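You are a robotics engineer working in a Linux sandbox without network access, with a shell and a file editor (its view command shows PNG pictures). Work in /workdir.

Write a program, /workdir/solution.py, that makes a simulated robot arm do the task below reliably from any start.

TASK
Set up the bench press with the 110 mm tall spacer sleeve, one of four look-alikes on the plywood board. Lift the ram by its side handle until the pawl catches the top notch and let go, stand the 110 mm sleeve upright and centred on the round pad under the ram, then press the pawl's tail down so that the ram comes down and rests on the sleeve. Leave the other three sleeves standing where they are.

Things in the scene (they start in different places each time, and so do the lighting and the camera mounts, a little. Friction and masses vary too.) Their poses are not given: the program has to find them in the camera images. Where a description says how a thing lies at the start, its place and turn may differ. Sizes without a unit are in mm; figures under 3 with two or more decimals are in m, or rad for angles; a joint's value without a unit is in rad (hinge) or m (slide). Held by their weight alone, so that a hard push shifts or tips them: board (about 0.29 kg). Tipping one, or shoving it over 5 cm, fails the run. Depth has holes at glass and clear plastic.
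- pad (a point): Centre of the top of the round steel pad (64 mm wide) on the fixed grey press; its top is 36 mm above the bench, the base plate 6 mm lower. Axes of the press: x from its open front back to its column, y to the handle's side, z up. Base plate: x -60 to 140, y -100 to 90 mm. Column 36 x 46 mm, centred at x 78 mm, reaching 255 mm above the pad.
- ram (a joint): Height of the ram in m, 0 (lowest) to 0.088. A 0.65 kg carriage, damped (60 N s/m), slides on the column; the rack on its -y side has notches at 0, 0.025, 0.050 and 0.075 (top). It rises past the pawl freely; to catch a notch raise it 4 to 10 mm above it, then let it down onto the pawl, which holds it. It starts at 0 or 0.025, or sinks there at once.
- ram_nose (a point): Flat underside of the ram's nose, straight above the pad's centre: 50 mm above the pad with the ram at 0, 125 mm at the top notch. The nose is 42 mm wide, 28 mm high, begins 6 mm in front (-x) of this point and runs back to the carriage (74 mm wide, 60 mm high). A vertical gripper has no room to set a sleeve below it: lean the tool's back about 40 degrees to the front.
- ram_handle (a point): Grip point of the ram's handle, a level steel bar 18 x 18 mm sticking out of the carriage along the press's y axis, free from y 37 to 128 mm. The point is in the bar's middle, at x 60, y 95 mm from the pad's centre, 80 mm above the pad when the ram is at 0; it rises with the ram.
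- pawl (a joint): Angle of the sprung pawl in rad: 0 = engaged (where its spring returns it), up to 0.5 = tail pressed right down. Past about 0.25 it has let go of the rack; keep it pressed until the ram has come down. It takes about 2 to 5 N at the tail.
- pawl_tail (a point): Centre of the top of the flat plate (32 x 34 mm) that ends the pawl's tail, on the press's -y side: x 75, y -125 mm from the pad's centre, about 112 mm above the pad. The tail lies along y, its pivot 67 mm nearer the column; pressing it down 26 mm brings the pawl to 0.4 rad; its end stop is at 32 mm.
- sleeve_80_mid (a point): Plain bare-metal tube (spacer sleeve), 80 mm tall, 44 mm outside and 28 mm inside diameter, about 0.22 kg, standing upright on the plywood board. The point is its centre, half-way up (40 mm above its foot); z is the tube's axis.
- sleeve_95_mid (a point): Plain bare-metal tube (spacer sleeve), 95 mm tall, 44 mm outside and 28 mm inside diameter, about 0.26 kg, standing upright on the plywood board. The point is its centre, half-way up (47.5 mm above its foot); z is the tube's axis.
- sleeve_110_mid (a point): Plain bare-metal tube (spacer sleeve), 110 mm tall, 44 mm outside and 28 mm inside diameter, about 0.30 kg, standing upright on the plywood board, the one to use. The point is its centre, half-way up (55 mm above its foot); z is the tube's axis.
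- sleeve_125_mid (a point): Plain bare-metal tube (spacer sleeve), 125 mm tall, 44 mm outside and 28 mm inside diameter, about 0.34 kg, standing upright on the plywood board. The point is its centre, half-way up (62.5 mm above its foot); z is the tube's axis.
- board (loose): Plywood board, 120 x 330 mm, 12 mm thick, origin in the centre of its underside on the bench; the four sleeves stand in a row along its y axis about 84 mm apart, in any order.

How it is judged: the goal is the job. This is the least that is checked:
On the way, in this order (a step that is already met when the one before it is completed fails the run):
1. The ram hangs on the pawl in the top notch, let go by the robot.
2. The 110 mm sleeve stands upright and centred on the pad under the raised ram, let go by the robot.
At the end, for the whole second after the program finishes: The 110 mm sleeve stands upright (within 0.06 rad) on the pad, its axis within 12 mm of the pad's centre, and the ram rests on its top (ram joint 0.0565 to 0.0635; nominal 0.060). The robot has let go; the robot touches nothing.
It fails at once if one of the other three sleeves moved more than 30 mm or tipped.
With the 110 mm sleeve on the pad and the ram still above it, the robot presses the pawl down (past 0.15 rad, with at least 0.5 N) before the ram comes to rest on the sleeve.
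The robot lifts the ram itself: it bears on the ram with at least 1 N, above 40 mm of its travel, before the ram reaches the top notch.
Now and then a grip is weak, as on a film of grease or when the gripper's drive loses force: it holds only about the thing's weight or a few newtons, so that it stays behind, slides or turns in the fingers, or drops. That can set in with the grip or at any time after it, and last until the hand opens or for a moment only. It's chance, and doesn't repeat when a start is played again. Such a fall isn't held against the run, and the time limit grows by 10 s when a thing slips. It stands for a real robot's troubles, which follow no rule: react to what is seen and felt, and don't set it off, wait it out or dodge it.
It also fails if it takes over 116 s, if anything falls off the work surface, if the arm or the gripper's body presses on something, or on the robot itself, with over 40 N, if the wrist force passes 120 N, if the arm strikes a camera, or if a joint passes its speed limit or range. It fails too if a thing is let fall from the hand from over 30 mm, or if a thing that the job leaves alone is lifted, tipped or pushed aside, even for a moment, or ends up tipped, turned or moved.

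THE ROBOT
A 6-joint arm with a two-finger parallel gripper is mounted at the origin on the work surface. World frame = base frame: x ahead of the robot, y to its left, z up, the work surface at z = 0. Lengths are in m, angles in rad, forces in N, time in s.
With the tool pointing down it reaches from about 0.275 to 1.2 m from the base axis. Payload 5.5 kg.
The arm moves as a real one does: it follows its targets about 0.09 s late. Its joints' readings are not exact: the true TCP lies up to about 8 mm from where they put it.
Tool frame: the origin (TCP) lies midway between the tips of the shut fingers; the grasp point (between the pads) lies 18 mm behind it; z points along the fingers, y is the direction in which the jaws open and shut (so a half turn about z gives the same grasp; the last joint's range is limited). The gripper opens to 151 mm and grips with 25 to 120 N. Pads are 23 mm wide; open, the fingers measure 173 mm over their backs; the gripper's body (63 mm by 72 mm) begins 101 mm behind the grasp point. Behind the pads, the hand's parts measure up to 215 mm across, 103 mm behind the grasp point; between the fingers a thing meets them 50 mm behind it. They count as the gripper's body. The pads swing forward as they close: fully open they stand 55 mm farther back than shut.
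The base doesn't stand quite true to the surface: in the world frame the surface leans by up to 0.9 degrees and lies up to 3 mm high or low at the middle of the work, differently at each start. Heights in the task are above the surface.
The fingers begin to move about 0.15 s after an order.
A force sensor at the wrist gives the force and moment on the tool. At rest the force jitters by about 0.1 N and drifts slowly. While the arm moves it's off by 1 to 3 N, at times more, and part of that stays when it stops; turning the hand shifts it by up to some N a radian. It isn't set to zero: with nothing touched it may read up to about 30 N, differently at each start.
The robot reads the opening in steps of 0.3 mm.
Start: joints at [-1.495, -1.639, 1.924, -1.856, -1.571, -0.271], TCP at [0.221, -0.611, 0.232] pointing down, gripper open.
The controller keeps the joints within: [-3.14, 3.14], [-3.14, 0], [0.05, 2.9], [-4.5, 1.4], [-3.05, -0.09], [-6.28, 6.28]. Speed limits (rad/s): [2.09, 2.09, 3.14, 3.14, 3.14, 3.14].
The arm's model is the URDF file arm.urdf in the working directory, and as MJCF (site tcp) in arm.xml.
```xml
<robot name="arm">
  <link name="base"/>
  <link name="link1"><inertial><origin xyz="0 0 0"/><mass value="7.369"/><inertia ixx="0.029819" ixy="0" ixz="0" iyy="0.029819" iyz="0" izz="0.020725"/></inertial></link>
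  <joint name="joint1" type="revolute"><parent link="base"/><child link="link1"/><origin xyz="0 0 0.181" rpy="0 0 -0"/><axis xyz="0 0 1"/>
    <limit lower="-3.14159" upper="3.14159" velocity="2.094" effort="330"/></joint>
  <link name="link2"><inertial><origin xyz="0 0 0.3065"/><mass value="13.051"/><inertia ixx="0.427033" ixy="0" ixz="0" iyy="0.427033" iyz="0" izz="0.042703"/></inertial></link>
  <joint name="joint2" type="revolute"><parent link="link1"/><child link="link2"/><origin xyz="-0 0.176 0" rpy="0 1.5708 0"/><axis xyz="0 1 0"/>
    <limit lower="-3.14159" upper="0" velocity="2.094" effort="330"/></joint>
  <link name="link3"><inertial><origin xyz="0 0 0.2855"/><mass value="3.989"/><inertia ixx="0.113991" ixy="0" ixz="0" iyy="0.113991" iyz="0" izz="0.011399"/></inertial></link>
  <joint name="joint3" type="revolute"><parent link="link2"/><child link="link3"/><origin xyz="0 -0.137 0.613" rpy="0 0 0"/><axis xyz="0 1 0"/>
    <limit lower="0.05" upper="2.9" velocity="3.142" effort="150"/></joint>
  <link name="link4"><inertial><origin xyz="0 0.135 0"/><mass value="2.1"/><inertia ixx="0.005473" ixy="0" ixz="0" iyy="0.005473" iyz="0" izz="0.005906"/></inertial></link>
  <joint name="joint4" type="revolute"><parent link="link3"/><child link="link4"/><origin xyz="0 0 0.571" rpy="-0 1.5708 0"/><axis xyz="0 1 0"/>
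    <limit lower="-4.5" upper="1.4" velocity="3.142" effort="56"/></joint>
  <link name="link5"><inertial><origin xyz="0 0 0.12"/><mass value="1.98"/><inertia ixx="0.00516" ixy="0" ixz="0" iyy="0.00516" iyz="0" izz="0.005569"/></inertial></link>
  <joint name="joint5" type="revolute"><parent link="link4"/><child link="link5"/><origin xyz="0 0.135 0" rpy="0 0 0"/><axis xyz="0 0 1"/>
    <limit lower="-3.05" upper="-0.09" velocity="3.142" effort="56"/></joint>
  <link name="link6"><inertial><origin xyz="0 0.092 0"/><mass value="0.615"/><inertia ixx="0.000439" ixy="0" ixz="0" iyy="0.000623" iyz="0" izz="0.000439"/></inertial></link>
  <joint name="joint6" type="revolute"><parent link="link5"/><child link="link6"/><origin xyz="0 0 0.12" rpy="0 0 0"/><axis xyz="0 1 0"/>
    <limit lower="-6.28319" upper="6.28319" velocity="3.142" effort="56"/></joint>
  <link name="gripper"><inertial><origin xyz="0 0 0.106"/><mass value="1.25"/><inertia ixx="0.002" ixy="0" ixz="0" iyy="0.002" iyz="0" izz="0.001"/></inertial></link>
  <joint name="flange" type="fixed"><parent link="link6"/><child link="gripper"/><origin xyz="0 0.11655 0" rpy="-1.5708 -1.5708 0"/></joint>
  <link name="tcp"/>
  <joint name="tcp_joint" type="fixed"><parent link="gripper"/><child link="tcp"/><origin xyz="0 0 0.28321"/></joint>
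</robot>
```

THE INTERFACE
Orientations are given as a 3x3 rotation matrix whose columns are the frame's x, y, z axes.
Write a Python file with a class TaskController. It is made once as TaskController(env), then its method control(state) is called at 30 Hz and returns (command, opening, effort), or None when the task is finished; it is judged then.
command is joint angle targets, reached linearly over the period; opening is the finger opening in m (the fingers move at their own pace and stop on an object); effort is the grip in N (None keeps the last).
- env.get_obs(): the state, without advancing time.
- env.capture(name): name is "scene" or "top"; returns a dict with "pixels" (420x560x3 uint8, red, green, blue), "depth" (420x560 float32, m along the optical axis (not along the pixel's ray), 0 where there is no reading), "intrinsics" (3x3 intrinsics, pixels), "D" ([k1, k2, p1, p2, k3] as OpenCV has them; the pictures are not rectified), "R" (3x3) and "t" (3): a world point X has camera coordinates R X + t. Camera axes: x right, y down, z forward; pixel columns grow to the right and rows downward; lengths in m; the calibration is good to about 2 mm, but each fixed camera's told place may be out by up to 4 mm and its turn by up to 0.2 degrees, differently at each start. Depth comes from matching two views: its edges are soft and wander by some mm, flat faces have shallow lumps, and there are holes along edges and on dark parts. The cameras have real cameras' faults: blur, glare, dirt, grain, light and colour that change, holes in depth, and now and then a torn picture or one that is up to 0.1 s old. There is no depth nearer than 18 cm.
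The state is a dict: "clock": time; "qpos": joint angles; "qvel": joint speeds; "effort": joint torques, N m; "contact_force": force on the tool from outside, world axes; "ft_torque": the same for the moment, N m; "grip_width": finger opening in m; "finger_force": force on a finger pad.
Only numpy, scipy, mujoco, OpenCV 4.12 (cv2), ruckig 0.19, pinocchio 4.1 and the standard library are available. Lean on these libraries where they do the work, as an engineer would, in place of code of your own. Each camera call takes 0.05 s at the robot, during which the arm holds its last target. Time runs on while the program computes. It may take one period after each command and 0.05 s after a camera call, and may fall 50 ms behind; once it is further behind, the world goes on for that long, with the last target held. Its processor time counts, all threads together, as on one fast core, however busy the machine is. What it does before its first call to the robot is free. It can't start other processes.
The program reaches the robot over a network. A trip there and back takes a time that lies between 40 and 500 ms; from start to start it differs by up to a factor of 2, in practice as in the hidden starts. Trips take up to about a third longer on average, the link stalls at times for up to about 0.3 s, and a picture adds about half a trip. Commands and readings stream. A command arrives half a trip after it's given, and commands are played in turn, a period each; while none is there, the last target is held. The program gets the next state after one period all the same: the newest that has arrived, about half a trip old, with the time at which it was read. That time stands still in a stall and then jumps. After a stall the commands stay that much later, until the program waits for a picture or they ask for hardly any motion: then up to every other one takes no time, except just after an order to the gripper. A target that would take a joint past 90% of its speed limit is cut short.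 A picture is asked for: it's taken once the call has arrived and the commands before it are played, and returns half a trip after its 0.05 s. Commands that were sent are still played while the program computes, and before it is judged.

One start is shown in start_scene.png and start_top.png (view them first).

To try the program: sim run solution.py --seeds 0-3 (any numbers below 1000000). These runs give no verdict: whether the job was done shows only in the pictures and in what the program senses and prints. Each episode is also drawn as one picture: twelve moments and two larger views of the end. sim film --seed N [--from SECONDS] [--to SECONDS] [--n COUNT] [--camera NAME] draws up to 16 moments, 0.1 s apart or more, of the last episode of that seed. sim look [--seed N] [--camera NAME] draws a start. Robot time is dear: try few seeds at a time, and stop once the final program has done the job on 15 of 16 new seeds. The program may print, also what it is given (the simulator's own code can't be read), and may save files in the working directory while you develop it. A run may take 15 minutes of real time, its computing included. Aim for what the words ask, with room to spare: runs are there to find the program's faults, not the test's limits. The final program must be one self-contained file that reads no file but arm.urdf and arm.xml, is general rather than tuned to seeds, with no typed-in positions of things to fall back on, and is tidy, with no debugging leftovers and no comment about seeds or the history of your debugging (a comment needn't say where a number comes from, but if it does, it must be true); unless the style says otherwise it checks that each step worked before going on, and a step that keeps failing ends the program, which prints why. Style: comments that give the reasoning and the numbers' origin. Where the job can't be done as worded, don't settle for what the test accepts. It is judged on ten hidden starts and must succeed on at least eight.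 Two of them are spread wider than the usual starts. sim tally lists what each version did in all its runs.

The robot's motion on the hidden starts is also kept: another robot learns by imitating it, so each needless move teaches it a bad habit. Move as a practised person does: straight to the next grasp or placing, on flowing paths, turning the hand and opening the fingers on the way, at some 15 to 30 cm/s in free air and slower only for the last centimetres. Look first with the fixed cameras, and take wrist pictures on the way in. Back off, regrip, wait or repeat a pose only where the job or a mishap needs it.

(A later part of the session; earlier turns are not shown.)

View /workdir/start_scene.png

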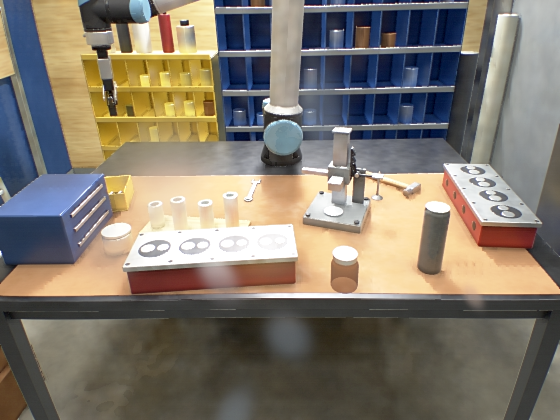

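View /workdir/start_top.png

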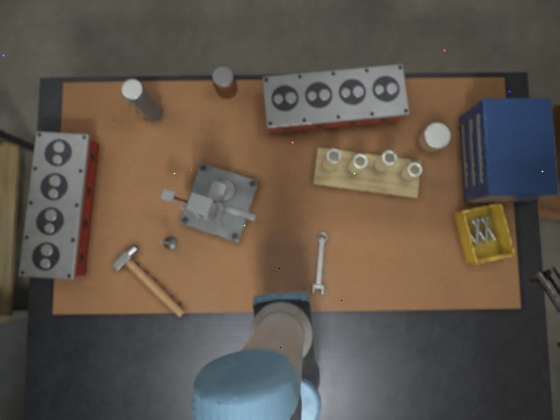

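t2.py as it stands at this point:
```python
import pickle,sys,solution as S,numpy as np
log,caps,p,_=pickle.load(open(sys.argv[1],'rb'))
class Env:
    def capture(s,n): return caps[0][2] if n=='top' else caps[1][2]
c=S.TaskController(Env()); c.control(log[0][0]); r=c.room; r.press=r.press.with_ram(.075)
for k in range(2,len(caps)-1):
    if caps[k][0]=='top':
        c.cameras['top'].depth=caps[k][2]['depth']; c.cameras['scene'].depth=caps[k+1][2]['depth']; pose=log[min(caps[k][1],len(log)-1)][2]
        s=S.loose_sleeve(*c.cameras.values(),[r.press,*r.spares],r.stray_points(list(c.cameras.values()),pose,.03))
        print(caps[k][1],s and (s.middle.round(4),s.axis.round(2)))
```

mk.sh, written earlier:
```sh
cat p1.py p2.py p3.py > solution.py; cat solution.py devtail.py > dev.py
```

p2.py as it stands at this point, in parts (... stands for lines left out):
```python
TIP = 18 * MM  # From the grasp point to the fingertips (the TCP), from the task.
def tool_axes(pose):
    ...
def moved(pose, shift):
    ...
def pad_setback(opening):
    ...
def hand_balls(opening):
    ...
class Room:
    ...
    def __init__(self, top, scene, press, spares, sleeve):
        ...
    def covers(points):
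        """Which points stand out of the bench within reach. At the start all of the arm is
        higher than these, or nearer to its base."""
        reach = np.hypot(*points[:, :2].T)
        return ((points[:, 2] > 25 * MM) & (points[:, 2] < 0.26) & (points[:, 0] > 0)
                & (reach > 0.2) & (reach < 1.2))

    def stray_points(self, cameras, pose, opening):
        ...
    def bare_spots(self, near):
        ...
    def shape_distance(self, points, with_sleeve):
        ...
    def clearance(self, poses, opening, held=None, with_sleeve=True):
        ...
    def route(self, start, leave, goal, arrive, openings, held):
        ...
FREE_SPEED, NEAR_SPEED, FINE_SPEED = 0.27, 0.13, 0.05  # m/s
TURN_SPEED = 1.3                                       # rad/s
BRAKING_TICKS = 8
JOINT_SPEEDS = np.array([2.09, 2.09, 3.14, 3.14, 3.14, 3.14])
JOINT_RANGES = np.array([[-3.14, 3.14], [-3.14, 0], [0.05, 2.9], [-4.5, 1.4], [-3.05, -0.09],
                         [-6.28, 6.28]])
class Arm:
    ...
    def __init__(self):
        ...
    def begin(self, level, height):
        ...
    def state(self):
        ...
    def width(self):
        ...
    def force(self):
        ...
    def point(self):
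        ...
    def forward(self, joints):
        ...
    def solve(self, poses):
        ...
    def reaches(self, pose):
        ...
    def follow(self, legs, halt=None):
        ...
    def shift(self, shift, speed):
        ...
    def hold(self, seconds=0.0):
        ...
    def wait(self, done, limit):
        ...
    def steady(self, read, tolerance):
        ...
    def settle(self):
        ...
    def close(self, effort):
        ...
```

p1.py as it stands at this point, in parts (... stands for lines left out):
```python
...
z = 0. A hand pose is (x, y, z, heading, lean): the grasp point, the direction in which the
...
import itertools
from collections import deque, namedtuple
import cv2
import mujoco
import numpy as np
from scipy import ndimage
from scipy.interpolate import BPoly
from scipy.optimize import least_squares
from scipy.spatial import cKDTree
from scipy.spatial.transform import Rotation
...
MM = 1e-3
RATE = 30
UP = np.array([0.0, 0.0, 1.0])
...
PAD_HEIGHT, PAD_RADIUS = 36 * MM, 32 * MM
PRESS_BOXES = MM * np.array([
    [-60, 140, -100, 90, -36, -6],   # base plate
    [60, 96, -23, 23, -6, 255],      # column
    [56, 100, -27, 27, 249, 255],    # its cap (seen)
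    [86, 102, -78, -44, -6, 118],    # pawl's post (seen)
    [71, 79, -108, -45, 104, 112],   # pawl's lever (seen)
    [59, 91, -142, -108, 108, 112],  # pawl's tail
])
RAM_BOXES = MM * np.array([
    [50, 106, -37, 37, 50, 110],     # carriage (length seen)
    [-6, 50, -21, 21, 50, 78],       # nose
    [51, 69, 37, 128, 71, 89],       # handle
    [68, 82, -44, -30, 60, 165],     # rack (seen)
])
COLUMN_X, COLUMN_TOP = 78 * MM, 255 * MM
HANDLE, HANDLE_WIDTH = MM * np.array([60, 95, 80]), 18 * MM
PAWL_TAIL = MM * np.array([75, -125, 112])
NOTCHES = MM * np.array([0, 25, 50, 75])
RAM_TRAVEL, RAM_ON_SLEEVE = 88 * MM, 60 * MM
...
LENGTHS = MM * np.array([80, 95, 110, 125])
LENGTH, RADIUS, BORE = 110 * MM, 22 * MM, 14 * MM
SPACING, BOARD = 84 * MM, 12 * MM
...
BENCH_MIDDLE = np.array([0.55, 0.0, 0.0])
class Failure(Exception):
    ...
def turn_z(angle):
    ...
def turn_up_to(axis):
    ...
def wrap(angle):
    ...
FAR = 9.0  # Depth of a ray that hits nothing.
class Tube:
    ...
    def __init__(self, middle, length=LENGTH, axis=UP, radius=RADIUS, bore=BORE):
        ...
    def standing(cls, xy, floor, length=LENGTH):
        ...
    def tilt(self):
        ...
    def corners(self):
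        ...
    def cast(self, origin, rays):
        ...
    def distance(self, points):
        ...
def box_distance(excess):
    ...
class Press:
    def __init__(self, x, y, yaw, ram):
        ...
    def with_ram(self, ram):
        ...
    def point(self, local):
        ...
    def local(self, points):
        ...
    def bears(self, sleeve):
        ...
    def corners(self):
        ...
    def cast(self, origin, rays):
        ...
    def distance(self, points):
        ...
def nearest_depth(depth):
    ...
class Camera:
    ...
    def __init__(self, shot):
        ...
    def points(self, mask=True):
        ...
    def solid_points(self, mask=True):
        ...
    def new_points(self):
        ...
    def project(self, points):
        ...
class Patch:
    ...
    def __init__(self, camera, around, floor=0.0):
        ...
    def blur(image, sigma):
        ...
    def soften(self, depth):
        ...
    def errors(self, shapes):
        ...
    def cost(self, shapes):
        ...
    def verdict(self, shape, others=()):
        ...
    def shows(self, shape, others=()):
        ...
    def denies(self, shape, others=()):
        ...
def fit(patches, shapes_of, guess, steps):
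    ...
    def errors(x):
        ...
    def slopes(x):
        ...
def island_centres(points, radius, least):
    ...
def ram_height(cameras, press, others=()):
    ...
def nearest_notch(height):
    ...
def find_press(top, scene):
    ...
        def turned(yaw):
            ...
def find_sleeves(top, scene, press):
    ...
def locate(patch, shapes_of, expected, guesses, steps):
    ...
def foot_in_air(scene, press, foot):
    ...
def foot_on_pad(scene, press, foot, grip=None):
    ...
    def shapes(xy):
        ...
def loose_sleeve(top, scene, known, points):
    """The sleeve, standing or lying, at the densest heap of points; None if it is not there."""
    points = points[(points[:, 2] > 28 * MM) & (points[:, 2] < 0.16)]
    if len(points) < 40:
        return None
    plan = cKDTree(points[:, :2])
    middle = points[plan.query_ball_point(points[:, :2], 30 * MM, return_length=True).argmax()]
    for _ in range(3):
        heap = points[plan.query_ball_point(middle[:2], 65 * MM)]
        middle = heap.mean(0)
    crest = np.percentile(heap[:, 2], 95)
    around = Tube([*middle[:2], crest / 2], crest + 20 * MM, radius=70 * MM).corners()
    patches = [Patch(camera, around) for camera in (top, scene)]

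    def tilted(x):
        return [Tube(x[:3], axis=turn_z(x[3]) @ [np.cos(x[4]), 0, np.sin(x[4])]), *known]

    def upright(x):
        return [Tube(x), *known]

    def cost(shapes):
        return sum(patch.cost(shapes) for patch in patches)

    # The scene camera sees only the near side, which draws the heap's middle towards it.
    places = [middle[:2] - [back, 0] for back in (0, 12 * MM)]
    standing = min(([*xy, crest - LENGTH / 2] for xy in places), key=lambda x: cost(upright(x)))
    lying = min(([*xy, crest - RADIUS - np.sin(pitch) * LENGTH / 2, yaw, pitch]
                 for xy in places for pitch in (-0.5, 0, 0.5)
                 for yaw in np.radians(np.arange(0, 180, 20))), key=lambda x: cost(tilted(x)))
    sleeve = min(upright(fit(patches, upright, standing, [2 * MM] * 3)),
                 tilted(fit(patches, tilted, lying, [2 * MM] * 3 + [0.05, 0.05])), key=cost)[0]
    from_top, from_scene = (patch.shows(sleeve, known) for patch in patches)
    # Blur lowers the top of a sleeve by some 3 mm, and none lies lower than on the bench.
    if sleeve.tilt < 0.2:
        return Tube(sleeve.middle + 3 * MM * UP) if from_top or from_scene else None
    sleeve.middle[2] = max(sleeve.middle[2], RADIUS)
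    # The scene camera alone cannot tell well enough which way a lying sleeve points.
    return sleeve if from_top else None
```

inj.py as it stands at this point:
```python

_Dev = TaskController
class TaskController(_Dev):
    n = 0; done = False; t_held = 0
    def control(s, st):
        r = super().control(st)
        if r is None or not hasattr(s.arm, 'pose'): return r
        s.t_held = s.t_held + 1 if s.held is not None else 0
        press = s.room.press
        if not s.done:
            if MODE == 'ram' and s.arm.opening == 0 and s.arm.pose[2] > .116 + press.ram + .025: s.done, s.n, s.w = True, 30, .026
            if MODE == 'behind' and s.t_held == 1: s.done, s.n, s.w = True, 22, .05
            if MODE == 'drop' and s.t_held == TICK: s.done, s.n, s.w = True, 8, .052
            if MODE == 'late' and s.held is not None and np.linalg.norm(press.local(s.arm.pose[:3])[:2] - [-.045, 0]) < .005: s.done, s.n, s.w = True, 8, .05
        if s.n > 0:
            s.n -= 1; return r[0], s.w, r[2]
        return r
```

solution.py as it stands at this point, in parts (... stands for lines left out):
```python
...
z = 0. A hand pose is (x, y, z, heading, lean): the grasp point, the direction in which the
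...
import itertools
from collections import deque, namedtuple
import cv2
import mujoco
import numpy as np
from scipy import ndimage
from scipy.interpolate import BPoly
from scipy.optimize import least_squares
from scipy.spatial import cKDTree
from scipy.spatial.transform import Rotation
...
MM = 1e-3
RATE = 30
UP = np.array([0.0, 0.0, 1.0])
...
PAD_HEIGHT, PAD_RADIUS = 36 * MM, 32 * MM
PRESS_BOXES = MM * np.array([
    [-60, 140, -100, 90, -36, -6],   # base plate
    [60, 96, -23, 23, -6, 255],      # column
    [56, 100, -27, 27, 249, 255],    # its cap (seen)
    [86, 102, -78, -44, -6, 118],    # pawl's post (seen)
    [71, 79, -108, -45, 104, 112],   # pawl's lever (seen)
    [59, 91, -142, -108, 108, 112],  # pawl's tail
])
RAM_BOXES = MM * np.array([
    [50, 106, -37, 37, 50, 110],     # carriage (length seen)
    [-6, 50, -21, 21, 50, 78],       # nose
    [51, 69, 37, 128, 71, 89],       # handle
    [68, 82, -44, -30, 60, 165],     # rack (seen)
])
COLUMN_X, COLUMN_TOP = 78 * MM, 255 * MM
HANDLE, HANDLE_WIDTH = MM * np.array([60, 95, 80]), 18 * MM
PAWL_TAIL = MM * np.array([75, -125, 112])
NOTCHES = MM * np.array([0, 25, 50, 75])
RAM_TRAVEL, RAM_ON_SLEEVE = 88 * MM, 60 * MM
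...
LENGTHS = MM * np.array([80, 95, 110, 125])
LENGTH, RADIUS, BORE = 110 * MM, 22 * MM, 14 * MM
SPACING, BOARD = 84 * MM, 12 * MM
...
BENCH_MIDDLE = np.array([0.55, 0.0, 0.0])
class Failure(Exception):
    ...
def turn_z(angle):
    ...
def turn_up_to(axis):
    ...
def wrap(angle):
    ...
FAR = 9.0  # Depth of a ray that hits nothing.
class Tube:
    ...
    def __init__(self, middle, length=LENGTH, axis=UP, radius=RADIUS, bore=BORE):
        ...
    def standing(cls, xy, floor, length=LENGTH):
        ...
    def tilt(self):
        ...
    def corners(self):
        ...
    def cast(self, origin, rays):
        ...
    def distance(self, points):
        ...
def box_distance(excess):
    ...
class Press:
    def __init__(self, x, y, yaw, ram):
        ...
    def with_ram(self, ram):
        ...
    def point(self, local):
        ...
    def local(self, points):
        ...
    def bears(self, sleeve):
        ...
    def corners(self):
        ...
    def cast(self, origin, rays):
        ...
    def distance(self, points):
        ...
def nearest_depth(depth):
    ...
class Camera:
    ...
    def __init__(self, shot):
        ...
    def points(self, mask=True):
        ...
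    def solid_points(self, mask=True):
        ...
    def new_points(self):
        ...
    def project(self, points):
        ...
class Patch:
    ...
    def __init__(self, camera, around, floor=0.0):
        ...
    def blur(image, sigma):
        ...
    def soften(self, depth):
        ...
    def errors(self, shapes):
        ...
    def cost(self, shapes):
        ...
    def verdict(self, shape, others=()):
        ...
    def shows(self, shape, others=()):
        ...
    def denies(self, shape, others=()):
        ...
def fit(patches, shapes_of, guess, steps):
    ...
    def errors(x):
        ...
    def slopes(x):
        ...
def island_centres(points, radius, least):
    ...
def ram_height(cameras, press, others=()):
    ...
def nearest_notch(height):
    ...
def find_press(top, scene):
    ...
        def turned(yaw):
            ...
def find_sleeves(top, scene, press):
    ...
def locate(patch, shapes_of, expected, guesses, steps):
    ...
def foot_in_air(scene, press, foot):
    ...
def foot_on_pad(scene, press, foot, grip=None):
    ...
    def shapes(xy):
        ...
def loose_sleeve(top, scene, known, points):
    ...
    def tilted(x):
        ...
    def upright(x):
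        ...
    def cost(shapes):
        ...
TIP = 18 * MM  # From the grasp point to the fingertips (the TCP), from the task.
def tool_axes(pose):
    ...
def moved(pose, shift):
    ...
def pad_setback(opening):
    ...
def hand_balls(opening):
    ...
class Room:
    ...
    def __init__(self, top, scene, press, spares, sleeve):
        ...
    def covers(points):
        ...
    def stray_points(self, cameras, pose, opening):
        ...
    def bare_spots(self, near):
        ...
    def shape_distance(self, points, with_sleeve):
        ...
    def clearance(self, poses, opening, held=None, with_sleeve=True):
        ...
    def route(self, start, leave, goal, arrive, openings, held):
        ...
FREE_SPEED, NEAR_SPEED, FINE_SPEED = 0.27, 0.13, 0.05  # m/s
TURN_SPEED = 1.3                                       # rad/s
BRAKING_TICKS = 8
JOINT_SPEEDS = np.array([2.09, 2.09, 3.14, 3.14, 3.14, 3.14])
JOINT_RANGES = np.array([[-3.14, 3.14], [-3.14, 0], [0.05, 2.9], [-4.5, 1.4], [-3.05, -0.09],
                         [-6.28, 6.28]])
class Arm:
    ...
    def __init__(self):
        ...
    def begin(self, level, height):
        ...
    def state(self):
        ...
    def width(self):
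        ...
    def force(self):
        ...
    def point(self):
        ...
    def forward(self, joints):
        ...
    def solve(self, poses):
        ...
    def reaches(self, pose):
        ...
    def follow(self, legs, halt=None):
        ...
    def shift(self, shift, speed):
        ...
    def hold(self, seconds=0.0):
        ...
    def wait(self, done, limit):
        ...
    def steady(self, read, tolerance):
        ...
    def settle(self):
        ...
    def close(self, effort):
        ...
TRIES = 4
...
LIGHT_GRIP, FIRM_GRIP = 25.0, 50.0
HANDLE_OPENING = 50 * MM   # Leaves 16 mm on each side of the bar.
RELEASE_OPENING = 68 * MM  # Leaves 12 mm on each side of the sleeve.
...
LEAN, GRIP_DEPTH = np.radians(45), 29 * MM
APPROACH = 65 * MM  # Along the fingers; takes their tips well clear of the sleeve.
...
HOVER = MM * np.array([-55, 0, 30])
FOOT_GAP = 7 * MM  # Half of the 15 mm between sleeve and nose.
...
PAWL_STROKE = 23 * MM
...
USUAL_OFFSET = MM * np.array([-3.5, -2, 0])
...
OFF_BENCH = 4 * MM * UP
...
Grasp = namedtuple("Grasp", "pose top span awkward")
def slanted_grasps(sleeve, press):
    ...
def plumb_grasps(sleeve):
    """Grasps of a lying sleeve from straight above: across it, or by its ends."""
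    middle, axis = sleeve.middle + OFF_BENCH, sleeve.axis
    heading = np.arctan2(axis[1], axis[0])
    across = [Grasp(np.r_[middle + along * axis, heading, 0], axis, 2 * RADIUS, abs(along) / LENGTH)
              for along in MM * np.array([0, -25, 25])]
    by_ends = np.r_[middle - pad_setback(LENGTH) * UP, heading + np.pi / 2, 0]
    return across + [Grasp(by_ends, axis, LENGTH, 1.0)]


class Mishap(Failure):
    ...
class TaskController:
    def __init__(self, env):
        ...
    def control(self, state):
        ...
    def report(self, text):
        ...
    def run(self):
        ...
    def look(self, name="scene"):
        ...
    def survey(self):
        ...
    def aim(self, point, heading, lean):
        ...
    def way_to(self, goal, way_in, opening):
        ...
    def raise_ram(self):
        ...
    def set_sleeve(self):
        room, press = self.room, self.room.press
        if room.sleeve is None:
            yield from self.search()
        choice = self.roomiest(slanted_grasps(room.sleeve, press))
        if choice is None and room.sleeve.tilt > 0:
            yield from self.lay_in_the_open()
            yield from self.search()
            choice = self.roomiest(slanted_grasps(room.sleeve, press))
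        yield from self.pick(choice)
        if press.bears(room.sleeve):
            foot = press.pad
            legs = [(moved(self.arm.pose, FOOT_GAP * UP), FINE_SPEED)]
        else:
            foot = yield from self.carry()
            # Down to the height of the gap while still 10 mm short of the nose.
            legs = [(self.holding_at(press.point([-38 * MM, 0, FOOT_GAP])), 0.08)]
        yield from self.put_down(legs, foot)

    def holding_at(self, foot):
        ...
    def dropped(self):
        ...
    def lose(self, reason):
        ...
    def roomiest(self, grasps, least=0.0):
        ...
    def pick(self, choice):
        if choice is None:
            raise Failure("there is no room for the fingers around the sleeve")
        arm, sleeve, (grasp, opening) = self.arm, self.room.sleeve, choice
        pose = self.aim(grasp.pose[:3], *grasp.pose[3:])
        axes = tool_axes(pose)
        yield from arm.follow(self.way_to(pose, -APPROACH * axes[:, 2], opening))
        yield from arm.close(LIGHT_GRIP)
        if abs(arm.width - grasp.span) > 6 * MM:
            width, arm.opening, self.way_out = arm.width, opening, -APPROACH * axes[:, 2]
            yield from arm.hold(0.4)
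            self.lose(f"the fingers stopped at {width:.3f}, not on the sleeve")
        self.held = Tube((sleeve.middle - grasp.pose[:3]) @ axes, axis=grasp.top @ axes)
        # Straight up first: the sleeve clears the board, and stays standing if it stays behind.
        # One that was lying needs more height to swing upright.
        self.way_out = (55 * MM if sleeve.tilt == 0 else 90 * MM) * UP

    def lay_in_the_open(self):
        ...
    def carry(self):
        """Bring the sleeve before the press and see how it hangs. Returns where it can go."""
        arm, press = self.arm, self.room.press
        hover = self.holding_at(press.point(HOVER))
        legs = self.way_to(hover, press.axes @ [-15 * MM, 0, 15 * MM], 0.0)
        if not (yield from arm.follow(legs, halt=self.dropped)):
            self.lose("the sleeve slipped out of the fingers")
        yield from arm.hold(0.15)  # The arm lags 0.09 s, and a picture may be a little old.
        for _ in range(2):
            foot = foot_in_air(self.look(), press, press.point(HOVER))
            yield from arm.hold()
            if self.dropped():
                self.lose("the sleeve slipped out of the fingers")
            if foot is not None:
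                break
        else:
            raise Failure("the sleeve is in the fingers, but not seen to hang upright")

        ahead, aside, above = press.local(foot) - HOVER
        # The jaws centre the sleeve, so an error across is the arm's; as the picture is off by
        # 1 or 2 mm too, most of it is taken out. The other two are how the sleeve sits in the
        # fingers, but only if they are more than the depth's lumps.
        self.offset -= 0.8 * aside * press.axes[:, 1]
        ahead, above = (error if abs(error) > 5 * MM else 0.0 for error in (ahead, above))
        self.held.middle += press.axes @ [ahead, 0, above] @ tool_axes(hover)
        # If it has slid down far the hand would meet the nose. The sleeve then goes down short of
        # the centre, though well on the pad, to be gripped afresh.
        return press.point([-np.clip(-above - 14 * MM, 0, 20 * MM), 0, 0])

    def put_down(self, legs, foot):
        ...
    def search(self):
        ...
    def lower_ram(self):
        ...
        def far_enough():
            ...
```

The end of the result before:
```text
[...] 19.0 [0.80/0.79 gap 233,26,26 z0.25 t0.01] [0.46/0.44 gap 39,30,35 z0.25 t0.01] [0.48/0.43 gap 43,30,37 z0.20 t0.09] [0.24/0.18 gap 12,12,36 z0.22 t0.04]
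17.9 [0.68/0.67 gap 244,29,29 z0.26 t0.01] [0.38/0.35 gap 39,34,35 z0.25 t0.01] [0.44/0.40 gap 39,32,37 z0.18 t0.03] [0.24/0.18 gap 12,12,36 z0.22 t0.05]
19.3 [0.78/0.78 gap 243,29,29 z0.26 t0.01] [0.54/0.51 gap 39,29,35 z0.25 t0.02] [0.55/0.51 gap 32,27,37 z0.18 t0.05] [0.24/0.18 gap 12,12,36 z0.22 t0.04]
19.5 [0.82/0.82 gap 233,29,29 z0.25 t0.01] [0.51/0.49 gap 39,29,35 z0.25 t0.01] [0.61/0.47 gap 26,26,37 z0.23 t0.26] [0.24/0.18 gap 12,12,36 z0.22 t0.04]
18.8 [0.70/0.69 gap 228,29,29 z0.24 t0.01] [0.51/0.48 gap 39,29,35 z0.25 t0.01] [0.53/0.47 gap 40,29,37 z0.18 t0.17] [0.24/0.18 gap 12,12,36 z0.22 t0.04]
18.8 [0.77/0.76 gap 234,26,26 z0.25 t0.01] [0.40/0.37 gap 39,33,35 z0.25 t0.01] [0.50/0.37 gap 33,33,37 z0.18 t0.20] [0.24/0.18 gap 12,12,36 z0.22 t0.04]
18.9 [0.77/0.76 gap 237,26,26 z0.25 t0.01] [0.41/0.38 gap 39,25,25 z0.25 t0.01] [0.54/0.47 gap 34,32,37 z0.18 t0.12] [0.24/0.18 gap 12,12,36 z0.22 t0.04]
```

```bash
cd /workdir; python3 - <<'E'
def sub(s,a,b):
    assert s.count(a)==1,(s.count(a),a); return s.replace(a,b)
s=open('p2.py').read()
s=sub(s,"(reach > 0.2) &","(reach > 0.28) &")
open('p2.py','w').write(s)
s=open('p1.py').read()
s=sub(s,'''    from_top, from_scene = (patch''','''    if sleeve.middle[2] > PAD_HEIGHT + LENGTH / 2 + 10 * MM:
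        return None  # Nothing on which it could rest is that high.
    from_top, from_scene = (patch''')
open('p1.py','w').write(s)
E
sh mk.sh; python3 t2.py data/r_17992230013838.pkl | head -3
mkexp(){ (cat dev.py; echo "MODE='$1'; TICK=${2:-0}"; cat inj.py) > exp.py; }
mkexp drop 30; sim run exp.py --seeds 19-19
mkexp drop 45; sed -i 's/return across + \[Grasp/return [Grasp/; s/^        choice = self.roomiest(slanted_grasps(room.sleeve, press))/        choice = None if room.sleeve.tilt else self.roomiest(slanted_grasps(room.sleeve, press))/' exp.py; sim run exp.py --seeds 18-18
mkexp none; sed -i 's/self.offset -= 0.8 \* aside \* press.axes\[:, 1\]/&; return press.point([-.012,.008,0])/' exp.py; sim run exp.py --seeds 23-23
mkexp drop 40; sed -i 's/True, 8, .052/True, 2, .0455/' exp.py; sed -i 's/^        ahead, aside, above = .*/&; print(ahead,aside,above)/' exp.py; sim run exp.py --seeds 24-24
```

```text
  0.0 s  press at [0.557 0.036], turned 2.81, ram at 0.025; 110 mm sleeve at [ 0.605 -0.295]
376 None
472 (array([ 0.7056, -0.1803,  0.022 ]), array([ 1.  , -0.03,  0.05]))
seed 19: ran (59.44 s, 2.84 s of it while the program computed)
  peaks (forces smoothed over 0.04 s; joint_speed as a share of its limit): {'wrist_N': 49.47, 'joint_speed': 0.54}
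  printed:
    data/r_17992232090112.pkl
      0.0 s  press at [0.557 0.036], turned 2.81, ram at 0.025; 110 mm sleeve at [ 0.605 -0.295]
      8.1 s  the ram hangs in the top notch
     14.5 s  trying again: the sleeve slipped out of the fingers
     22.5 s  found it lying at [ 0.704 -0.177  0.022]
     39.3 s  found it lying at [0.74  0.062 0.022]
     51.3 s  the sleeve stands on the pad, seen 6 mm off its centre
     55.2 s  the ram rests on the sleeve, seen at 0.058
     56.8 s  done
seed 19 drawn, picture: /workdir/pics/film_44_19.png
1 run
seed 18: ran (21.29 s, 1.41 s of it while the program computed)
  peaks (forces smoothed over 0.04 s; joint_speed as a share of its limit): {'wrist_N': 41.57, 'joint_speed': 0.34}
  printed:
    data/r_17992232794637.pkl
      0.0 s  press at [0.571 0.2  ], turned 2.62, ram at 0.000; 110 mm sleeve at [ 0.637 -0.141]
      9.0 s  the ram hangs in the top notch
     15.8 s  trying again: the sleeve slipped out of the fingers
     18.8 s  found it lying at [0.659 0.094 0.022]
    Gave up at 18.8 s: there is no room for the fingers around the sleeve.
seed 18 drawn, picture: /workdir/pics/film_45_18.png
1 run
seed 23: ran (29.82 s, 0.63 s of it while the program computed)
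  peaks (forces smoothed over 0.04 s; joint_speed as a share of its limit): {'wrist_N': 32.3, 'joint_speed': 0.44}
  printed:
    data/r_17992233097091.pkl
      0.0 s  press at [0.493 0.21 ], turned 2.88, ram at 0.025; 110 mm sleeve at [ 0.594 -0.01 ]
      8.3 s  the ram hangs in the top notch
     17.2 s  trying again: the sleeve is 18 mm off the pad's centre
     21.9 s  the sleeve stands on the pad, seen 2 mm off its centre
     25.8 s  the ram rests on the sleeve, seen at 0.060
     27.3 s  done
seed 23 drawn, picture: /workdir/pics/film_46_23.png
1 run
seed 24: ran (60.27 s, 3.48 s of it while the program computed)
  peaks (forces smoothed over 0.04 s; joint_speed as a share of its limit): {'wrist_N': 59.63, 'joint_speed': 0.45}
  printed:
    data/r_17992233506439.pkl
      0.0 s  press at [0.611 0.203], turned 2.80, ram at 0.025; 110 mm sleeve at [ 0.625 -0.217]
      8.4 s  the ram hangs in the top notch
     15.3 s  trying again: the sleeve slipped out of the fingers
     23.5 s  found it lying at [ 0.71  -0.079  0.029]
     40.5 s  found it lying at [0.742 0.088 0.022]
    0.0023988812820665423 -0.0019752342978006437 -0.004452920249135038
     52.5 s  the sleeve stands on the pad, seen 2 mm off its centre
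     56.4 s  the ram rests on the sleeve, seen at 0.058
     57.8 s  done
seed 24 drawn, picture: /workdir/pics/film_47_24.png
1 run
```

```bash
cd /workdir; mkexp(){ (cat dev.py; echo "MODE='$1'; TICK=${2:-0}"; cat inj.py) > exp.py; }
mkexp drop 30; sed -i 's/return across + \[Grasp/return [Grasp/' exp.py; sim run exp.py --seeds 20-20
mkexp none; sed -i 's/^        axes = tool_axes(pose)$/&; pose = moved(pose, (0 if self.room.press.bears(sleeve) else .019) * UP)/; s/^        ahead, aside, above = .*/&; print(ahead,aside,above)/' exp.py; sim run exp.py --seeds 25-25; sed -n '/the job$/,$p' solution.py
```

```text
seed 20: ran (63.6 s, 2.87 s of it while the program computed)
  peaks (forces smoothed over 0.04 s; joint_speed as a share of its limit): {'wrist_N': 23.89, 'joint_speed': 0.43}
  printed:
    data/r_17992234771055.pkl
      0.0 s  press at [0.561 0.224], turned 2.91, ram at 0.025; 110 mm sleeve at [ 0.625 -0.081]
      9.0 s  the ram hangs in the top notch
     15.5 s  trying again: the sleeve slipped out of the fingers
     24.7 s  found it lying at [0.779 0.036 0.022]
     43.2 s  found it lying at [0.707 0.118 0.022]
     55.1 s  the sleeve stands on the pad, seen 2 mm off its centre
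     59.1 s  the ram rests on the sleeve, seen at 0.058
     60.8 s  done
seed 20 drawn, picture: /workdir/pics/film_48_20.png
1 run
seed 25: ran (29.23 s, 0.67 s of it while the program computed)
  peaks (forces smoothed over 0.04 s; joint_speed as a share of its limit): {'wrist_N': 16.91, 'joint_speed': 0.55}
  printed:
    data/r_17992235567173.pkl
      0.0 s  press at [0.563 0.184], turned 2.74, ram at 0.025; 110 mm sleeve at [ 0.422 -0.317]
      8.2 s  the ram hangs in the top notch
    0.001933818961642901 0.0012000623523955643 -0.023748370254806264
     21.5 s  the sleeve stands on the pad, seen 8 mm off its centre
     25.3 s  the ram rests on the sleeve, seen at 0.060
     26.9 s  done
seed 25 drawn, picture: /workdir/pics/film_49_25.png
1 run
# ---------------------------------------------------------------- the job

TRIES = 4
# The lightest grip caps the force of a misfit: the sleeve slides in it at about 60 N, half the
# wrist's limit. A grip can be tightened later but does not slacken, so it starts light.
LIGHT_GRIP, FIRM_GRIP = 25.0, 50.0
HANDLE_OPENING = 50 * MM   # Leaves 16 mm on each side of the bar.
RELEASE_OPENING = 68 * MM  # Leaves 12 mm on each side of the sleeve.
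# With this lean and depth of grip (below the sleeve's top) the pads pass some 10 mm below the
# ram's nose, and the sleeve's rim stays some 10 mm short of the hand's inside.
LEAN, GRIP_DEPTH = np.radians(45), 29 * MM
APPROACH = 65 * MM  # Along the fingers; takes their tips well clear of the sleeve.
# Here the sleeve's foot is shown to the camera: the sleeve is 27 mm short of the nose, and the
# foot high enough above the base plate to stand out in depth.
HOVER = MM * np.array([-55, 0, 30])
FOOT_GAP = 7 * MM  # Half of the 15 mm between sleeve and nose.
# The fingertips' inner edge meets the tail some 56 mm from its pivot. There the pawl lets go at
# 14 mm and meets its stop at 30 mm.
PAWL_STROKE = 23 * MM
# The arm's reading of a place less the cameras', as measured on average. Each run refines it.
USUAL_OFFSET = MM * np.array([-3.5, -2, 0])
# A lying sleeve is gripped this far above its axis, so that the fingertips clear the bench.
OFF_BENCH = 4 * MM * UP

# A way to take the sleeve: the hand's pose, the direction of what will be the sleeve's top, its
# size between the jaws, and how awkward the grasp is, in rad of extra turning.
Grasp = namedtuple("Grasp", "pose top span awkward")


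def slanted_grasps(sleeve, press):
    """Grasps with the fingers at LEAN to the sleeve's axis, as the press requires.

    A lying sleeve taken so, by either end, comes upright when the hand leans the other way.
    """
    above_middle = LENGTH / 2 - GRIP_DEPTH
    if sleeve.tilt == 0:
        turns = [0.0] if press.bears(sleeve) else np.radians(np.arange(-96, 97, 8))
        return [Grasp(np.r_[sleeve.middle + above_middle * UP, press.yaw + turn, LEAN],
                      UP, 2 * RADIUS, abs(turn)) for turn in turns]
    return [Grasp(np.r_[sleeve.middle + above_middle * top + OFF_BENCH,
                        np.arctan2(-top[1], -top[0]), np.pi / 2 - LEAN - np.arcsin(top[2])],
                  top, 2 * RADIUS, np.arccos(-top[0]) / 3) for top in (sleeve.axis, -sleeve.axis)]


def plumb_grasps(sleeve):
    """Grasps of a lying sleeve from straight above: across it, or by its ends."""
    middle, axis = sleeve.middle + OFF_BENCH, sleeve.axis
    heading = np.arctan2(axis[1], axis[0])
    across = [Grasp(np.r_[middle + along * axis, heading, 0], axis, 2 * RADIUS, abs(along) / LENGTH)
              for along in MM * np.array([0, -25, 25])]
    by_ends = np.r_[middle - pad_setback(LENGTH) * UP, heading + np.pi / 2, 0]
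    return across + [Grasp(by_ends, axis, LENGTH, 1.0)]


class Mishap(Failure):
    """A step did not work, in a way that another try may mend."""


class TaskController:
    def __init__(self, env):
        self.env, self.arm = env, Arm()
        self.job = self.run()
        self.offset = USUAL_OFFSET.copy()
        self.way_out = np.zeros(3)  # The straight retreat with which the next move must begin.
        self.held = None            # The gripped sleeve in tool axes, its axis to its top.

    def control(self, state):
        self.arm.states.append(state)
        try:
            return next(self.job, None)
        except Failure as reason:
            print(f"Gave up at {state['clock']:.1f} s: {reason}.")
            return None

    def report(self, text):
        print(f"{self.arm.state['clock']:5.1f} s  {text}")

    def run(self):
        for step in (self.survey, self.raise_ram, self.set_sleeve, self.lower_ram):
            for attempt in range(1, TRIES + 1):
                try:
                    yield from step()
                    break
                except Mishap as reason:
                    if attempt == TRIES:
                        raise
                    self.report(f"trying again: {reason}")
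        yield from self.arm.shift(self.way_out, NEAR_SPEED)
        self.report("done")

    def look(self, name="scene"):
        """Take a picture. It is taken once all commands so far have been played."""
        self.cameras[name].depth = self.env.capture(name)["depth"]
        return self.cameras[name]

    def survey(self):
        try:
            self.cameras = {name: Camera(self.env.capture(name)) for name in ("top", "scene")}
            top, scene = self.cameras.values()
            press = find_press(top, scene)
            sleeves = find_sleeves(top, scene, press)
        except Failure as reason:
            raise Mishap(reason) from None
        sleeve = next(s for s in sleeves if s.length == LENGTH)
        self.room = Room(top, scene, press, [s for s in sleeves if s is not sleeve], sleeve)
        # The bench is within 3 mm of z = 0, and each camera misjudges its height by more than
        # that, so their figures get little weight.
        self.arm.begin(turn_up_to(0.65 * top.bench_normal + 0.35 * scene.bench_normal),
                       0.2 * (top.bench_height + scene.bench_height))
        self.home = self.arm.pose
        self.report(f"press at {press.pad[:2].round(3)}, turned {press.yaw:.2f}, ram at "
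                    f"{press.ram:.3f}; 110 mm sleeve at {sleeve.middle[:2].round(3)}")
        yield from self.arm.hold()

    # ------------------------------------------------------------ getting about

    def aim(self, point, heading, lean):
        """The arm's pose for a grasp, or for its half-turned twin if that is less of a turn."""
        now = self.arm.pose[3]
        if self.held is None and abs(wrap(heading - now)) > np.pi / 2:
            heading, lean = heading + np.pi, -lean
        return np.r_[point + self.offset, now + wrap(heading - now), lean]

    def way_to(self, goal, way_in, opening):
        """The legs of a move to goal, whose last stretch is straight and starts way_in from it."""
        arm = self.arm
        way_out, self.way_out = self.way_out, np.zeros(3)
        step = goal - arm.pose
        if (np.linalg.norm(step[:2]) < 25 * MM and np.abs(step[3:]).max() < 0.1
                and self.held is None and abs(arm.opening - opening) < 8 * MM):
            return [(goal, 0.6 * NEAR_SPEED, opening)]  # The fingers are astride already.
        start, gate = moved(arm.pose, way_out), moved(goal, way_in)
        leave, arrive = (v / max(np.linalg.norm(v), 1e-6) for v in (way_out, way_in))
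        openings = (arm.opening, opening) if self.held is None else (arm.width, arm.width)
        curve = self.room.route(moved(start, -self.offset), leave, moved(gate, -self.offset),
                                arrive, openings, self.held)
        return [(start, NEAR_SPEED), (start, FREE_SPEED, opening),
                *[(moved(pose, self.offset), FREE_SPEED) for pose in curve],
                (moved(goal, 0.25 * way_in), NEAR_SPEED), (goal, 0.6 * NEAR_SPEED)]

    # ------------------------------------------------------------ step 1: the ram

    def raise_ram(self):
        arm, press = self.arm, self.room.press
        across = press.axes[:, 0]
        grasp = self.aim(press.point(HANDLE + press.ram * UP), press.yaw + np.pi / 2, 0)
        yield from arm.follow(self.way_to(grasp, 45 * MM * UP, HANDLE_OPENING))
        unloaded = arm.force
        yield from arm.close(LIGHT_GRIP)
        if arm.width > HANDLE_WIDTH / 2:
            # Off centre, one finger meets the bar first. The arm gives, the fingers bend (some
            # 0.015 mm per N) and the rest of the error stays as a gap at the other finger. The
            # sum is taken out as the lift begins.
            push = (arm.force - unloaded) @ across
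            error = ((arm.point - grasp[:3]) @ across + 0.015 * MM * push
                     + np.sign(push) * max(arm.width - HANDLE_WIDTH + MM, 0) / 2)
            centred = moved(grasp, error * across)
            # The pawl needs 4 to 10 mm of extra lift, and the arm sags 1 mm under the ram.
            lifted = moved(centred, (NOTCHES[-1] + 8 * MM - press.ram) * UP)
            # The load is some 12 N on the way up: the ram's weight and its damper.
            yield from arm.follow([(centred, FINE_SPEED / 2), (lifted, 0.09, 0.0, FIRM_GRIP)],
                                  halt=lambda: arm.width < HANDLE_WIDTH / 2)
            yield from arm.settle()
            self.offset += error * across
        if arm.width > HANDLE_WIDTH / 2:
            # Down to just above the pawl, so that the grip does not force the ram onto it.
            yield from arm.shift(-6 * MM * UP, FINE_SPEED)

        # By the time of the picture the fingers are off, and a ram that has not caught has sunk.
        arm.opening, self.way_out = HANDLE_OPENING, 40 * MM * UP
        yield from arm.hold(0.5)
        height = ram_height([self.look()], press)
        self.room.press = press.with_ram(nearest_notch(height))
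        if self.room.press.ram != NOTCHES[-1]:
            raise Mishap(f"the ram is at {height:.3f}, not in the top notch")
        self.report("the ram hangs in the top notch")

    # ------------------------------------------------------------ step 2: the sleeve

    def set_sleeve(self):
        room, press = self.room, self.room.press
        if room.sleeve is None:
            yield from self.search()
        choice = self.roomiest(slanted_grasps(room.sleeve, press))
        if choice is None and room.sleeve.tilt > 0:
            yield from self.lay_in_the_open()
            yield from self.search()
            choice = self.roomiest(slanted_grasps(room.sleeve, press))
        yield from self.pick(choice)
        if press.bears(room.sleeve):
            foot = press.pad
            legs = [(moved(self.arm.pose, FOOT_GAP * UP), FINE_SPEED)]
        else:
            foot = yield from self.carry()
            # Down to the height of the gap while still 10 mm short of the nose.
            legs = [(self.holding_at(press.point([-38 * MM, 0, FOOT_GAP])), 0.08)]
        yield from self.put_down(legs, foot)

    def holding_at(self, foot):
        """The pose, leaning to the press's front, in which the held sleeve stands at foot."""
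        lean = np.arctan2(-self.held.axis[0], -self.held.axis[2])
        pose = self.aim(foot + LENGTH / 2 * UP, self.room.press.yaw + np.pi * (lean < 0), lean)
        return moved(pose, -tool_axes(pose) @ self.held.middle)

    def dropped(self):
        return self.arm.width < 2 * RADIUS - 10 * MM

    def lose(self, reason):
        self.held = self.room.sleeve = None
        raise Mishap(reason)

    def roomiest(self, grasps, least=0.0):
        """The grasp with the most room and the opening for it, or None if none has the least."""
        room, options = self.room, []
        rises = [FOOT_GAP] if room.press.bears(room.sleeve) else MM * np.array([20, 40, 60])
        for grasp in grasps:
            back = -APPROACH * tool_axes(grasp.pose)[:, 2]
            approach = [moved(grasp.pose, k * back) for k in np.linspace(0, 1, 5)]
            lift = [moved(grasp.pose, rise * UP) for rise in rises]
            lift_gap = room.clearance(lift, grasp.span, with_sleeve=False).min()
            for play in MM * np.array([6, 9, 12, 15]):
                opening = grasp.span + 2 * play
                gap = min(room.clearance(approach, opening, with_sleeve=False).min(), lift_gap)
                # A radian of awkwardness is worth 3 mm of room; wider jaws break a tie.
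                score = min(gap, play) - 3 * MM * grasp.awkward + 0.02 * play
                if gap > least:
                    options.append((score, grasp, opening))
        for _, grasp, opening in sorted(options, key=lambda option: -option[0]):
            if self.arm.reaches(self.aim(grasp.pose[:3], *grasp.pose[3:])):
                return grasp, opening
        return None

    def pick(self, choice):
        if choice is None:
            raise Failure("there is no room for the fingers around the sleeve")
        arm, sleeve, (grasp, opening) = self.arm, self.room.sleeve, choice
        pose = self.aim(grasp.pose[:3], *grasp.pose[3:])
        axes = tool_axes(pose)
        yield from arm.follow(self.way_to(pose, -APPROACH * axes[:, 2], opening))
        yield from arm.close(LIGHT_GRIP)
        if abs(arm.width - grasp.span) > 6 * MM:
            width, arm.opening, self.way_out = arm.width, opening, -APPROACH * axes[:, 2]
            yield from arm.hold(0.4)
            self.lose(f"the fingers stopped at {width:.3f}, not on the sleeve")
        self.held = Tube((sleeve.middle - grasp.pose[:3]) @ axes, axis=grasp.top @ axes)
        # Straight up first: the sleeve clears the board, and stays standing if it stays behind.
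        # One that was lying needs more height to swing upright.
        self.way_out = (55 * MM if sleeve.tilt == 0 else 90 * MM) * UP

    def lay_in_the_open(self):
        """Move a fallen sleeve to where there is room to take it aslant."""
        arm, room, sleeve = self.arm, self.room, self.room.sleeve
        choice = self.roomiest(plumb_grasps(sleeve))
        turns = np.radians([0, 45, -45, 90])
        for spot, turn in ((spot, t) for spot in room.bare_spots(sleeve.middle) for t in turns):
            laid = Tube([*spot, RADIUS], axis=turn_z(turn) @ (sleeve.axis * [1, 1, 0]))
            if self.roomiest(slanted_grasps(laid, room.press), least=5 * MM):
                break
        else:
            raise Failure("there is no bare place to lay the sleeve")
        yield from self.pick(choice)
        # Its lower end is let go 2 mm above the bench.
        middle = laid.middle + (abs(sleeve.axis[2]) * LENGTH / 2 + 2 * MM) * UP
        pose = self.aim(middle, arm.pose[3] + turn, 0)
        pose = moved(pose, -tool_axes(pose) @ self.held.middle)
        yield from arm.follow(self.way_to(pose, 50 * MM * UP, 0.0), halt=self.dropped)
        arm.opening, self.way_out, self.held, room.sleeve = choice[1], 90 * MM * UP, None, None
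        yield from arm.hold(0.5)

    def carry(self):
        """Bring the sleeve before the press and see how it hangs. Returns where it can go."""
        arm, press = self.arm, self.room.press
        hover = self.holding_at(press.point(HOVER))
        legs = self.way_to(hover, press.axes @ [-15 * MM, 0, 15 * MM], 0.0)
        if not (yield from arm.follow(legs, halt=self.dropped)):
            self.lose("the sleeve slipped out of the fingers")
        yield from arm.hold(0.15)  # The arm lags 0.09 s, and a picture may be a little old.
        for _ in range(2):
            foot = foot_in_air(self.look(), press, press.point(HOVER))
            yield from arm.hold()
            if self.dropped():
                self.lose("the sleeve slipped out of the fingers")
            if foot is not None:
                break
        else:
            raise Failure("the sleeve is in the fingers, but not seen to hang upright")

        ahead, aside, above = press.local(foot) - HOVER
        # The jaws centre the sleeve, so an error across is the arm's; as the picture is off by
        # 1 or 2 mm too, most of it is taken out. The other two are how the sleeve sits in the
        # fingers, but only if they are more than the depth's lumps.
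        self.offset -= 0.8 * aside * press.axes[:, 1]
        ahead, above = (error if abs(error) > 5 * MM else 0.0 for error in (ahead, above))
        self.held.middle += press.axes @ [ahead, 0, above] @ tool_axes(hover)
        # If it has slid down far the hand would meet the nose. The sleeve then goes down short of
        # the centre, though well on the pad, to be gripped afresh.
        return press.point([-np.clip(-above - 14 * MM, 0, 20 * MM), 0, 0])

    def put_down(self, legs, foot):
        """Go on from legs to stand the sleeve at foot, let go, and check how it stands."""
        arm, press = self.arm, self.room.press
        down = self.holding_at(foot)
        carrying = arm.force[2]
        legs += [(moved(down, FOOT_GAP * UP), 0.08), (moved(down, 0.5 * MM * UP), FINE_SPEED)]
        yield from arm.follow(legs, halt=self.dropped)
        self.way_out = -APPROACH * tool_axes(down)[:, 2]
        yield from arm.hold(0.1)
        seen = foot_on_pad(self.look(), press, foot, foot + (LENGTH - GRIP_DEPTH) * UP)
        # The pad has the sleeve once it bears most of its 3 N. The arm is stiff (some 20 N per
        # mm) and its readings late, so the last of the way is felt for in small steps.
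        for _ in range(10):
            yield from arm.hold(4 / RATE)
            yield from arm.settle()
            if self.dropped() or arm.force[2] - carrying > 2.5:
                break
            yield from arm.shift(-1.8 * MM * UP, FINE_SPEED)
            yield from arm.hold(0.5)
        else:
            raise Failure("the sleeve does not meet the pad")
        if self.dropped():
            self.lose("the sleeve slipped out of the fingers")
        # A foot that dragged has left the sleeve leaning; it is righted before it is let go.
        lag = 0.0 if seen is None else (seen - foot) @ press.axes[:, 0]
        if lag < -12 * MM:
            yield from arm.shift(lag * press.axes[:, 0], FINE_SPEED)

        arm.opening, self.held = RELEASE_OPENING, None
        yield from arm.hold(0.5)
        for _ in range(2):
            seen = foot_on_pad(self.look(), press, foot)
            if seen is not None:
                break
        else:
            self.lose("the sleeve does not stand on the pad")
        self.room.sleeve = Tube.standing(seen, PAD_HEIGHT)
        miss = np.linalg.norm(seen - press.pad)
        if miss > 8 * MM:  # 12 mm is allowed, and the picture may be 4 mm out.
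            raise Mishap(f"the sleeve is {miss / MM:.0f} mm off the pad's centre")
        self.report(f"the sleeve stands on the pad, seen {miss / MM:.0f} mm off its centre")

    def search(self):
        """Find a lost sleeve: from where the hand is or, failing that, with the arm out of view."""
        arm, room = self.arm, self.room
        yield from arm.shift(self.way_out, NEAR_SPEED)
        self.way_out = np.zeros(3)
        before, parked = None, False
        for _ in range(12):
            cameras = self.look("top"), self.look("scene")
            points = room.stray_points(cameras, moved(arm.pose, -self.offset), arm.opening)
            sleeve = loose_sleeve(*cameras, [room.press, *room.spares], points)
            yield from arm.hold()
            if sleeve is None and not parked:
                home = self.aim(self.home[:3], *self.home[3:])
                yield from arm.follow(self.way_to(home, np.zeros(3), RELEASE_OPENING))
                parked = True
            # One that lies may be rolling still, so it has to be seen twice in the same place.
            elif sleeve and (sleeve.tilt == 0 or before and
                             np.linalg.norm(sleeve.middle - before.middle) < 4 * MM):
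                room.sleeve = sleeve
                self.report(f"found it {'lying' if sleeve.tilt else 'standing'} at "
                            f"{sleeve.middle.round(3)}")
                return
            before = sleeve
        raise Failure("the sleeve is nowhere to be seen at rest")

    # ------------------------------------------------------------ step 3: the pawl

    def lower_ram(self):
        arm, press = self.arm, self.room.press
        # As measured, the fingertips meet the tail about 4 mm lower than its given height.
        touch = self.aim(press.point(PAWL_TAIL) + (TIP - 4 * MM) * UP, press.yaw, 0)
        # The arm's height may be 8 mm out, so the stroke is counted from the first touch, and
        # made slowly enough for the news of that to arrive in time.
        speed, met = 28 * MM, None
        braking = speed * (BRAKING_TICKS - 1) / 2 / RATE

        def far_enough():
            nonlocal met
            if met is None and arm.state["finger_force"] > 0.3:
                if np.linalg.norm(arm.point - touch[:3]) < 14 * MM:
                    met = arm.point[2] + speed / RATE / 2
            return met is not None and arm.pose[2] - braking < met - PAWL_STROKE
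        legs = self.way_to(moved(touch, 10 * MM * UP), 30 * MM * UP, 0.0)
        legs.append((moved(touch, -(PAWL_STROKE + 6 * MM) * UP), speed))
        yield from arm.follow(legs, halt=far_enough)

        for _ in range(TRIES):
            yield from arm.hold(0.2)  # The ram needs 0.15 s to sink its 15 mm.
            height = ram_height([self.look()], press, [self.room.sleeve])
            if height < (RAM_ON_SLEEVE + NOTCHES[-1]) / 2:
                break
            yield from arm.hold(4 / RATE)
            if arm.state["finger_force"] < 8:  # More would be the end stop, not the spring.
                yield from arm.shift(-2.5 * MM * UP, FINE_SPEED)
        else:
            raise Failure("the pawl does not let the ram down")
        if height < RAM_ON_SLEEVE - 15 * MM:
            raise Failure(f"the ram has sunk to {height:.3f}, past the sleeve's top")
        self.way_out = (touch[2] + 50 * MM - arm.pose[2]) * UP
        self.report(f"the ram rests on the sleeve, seen at {height:.3f}")
```

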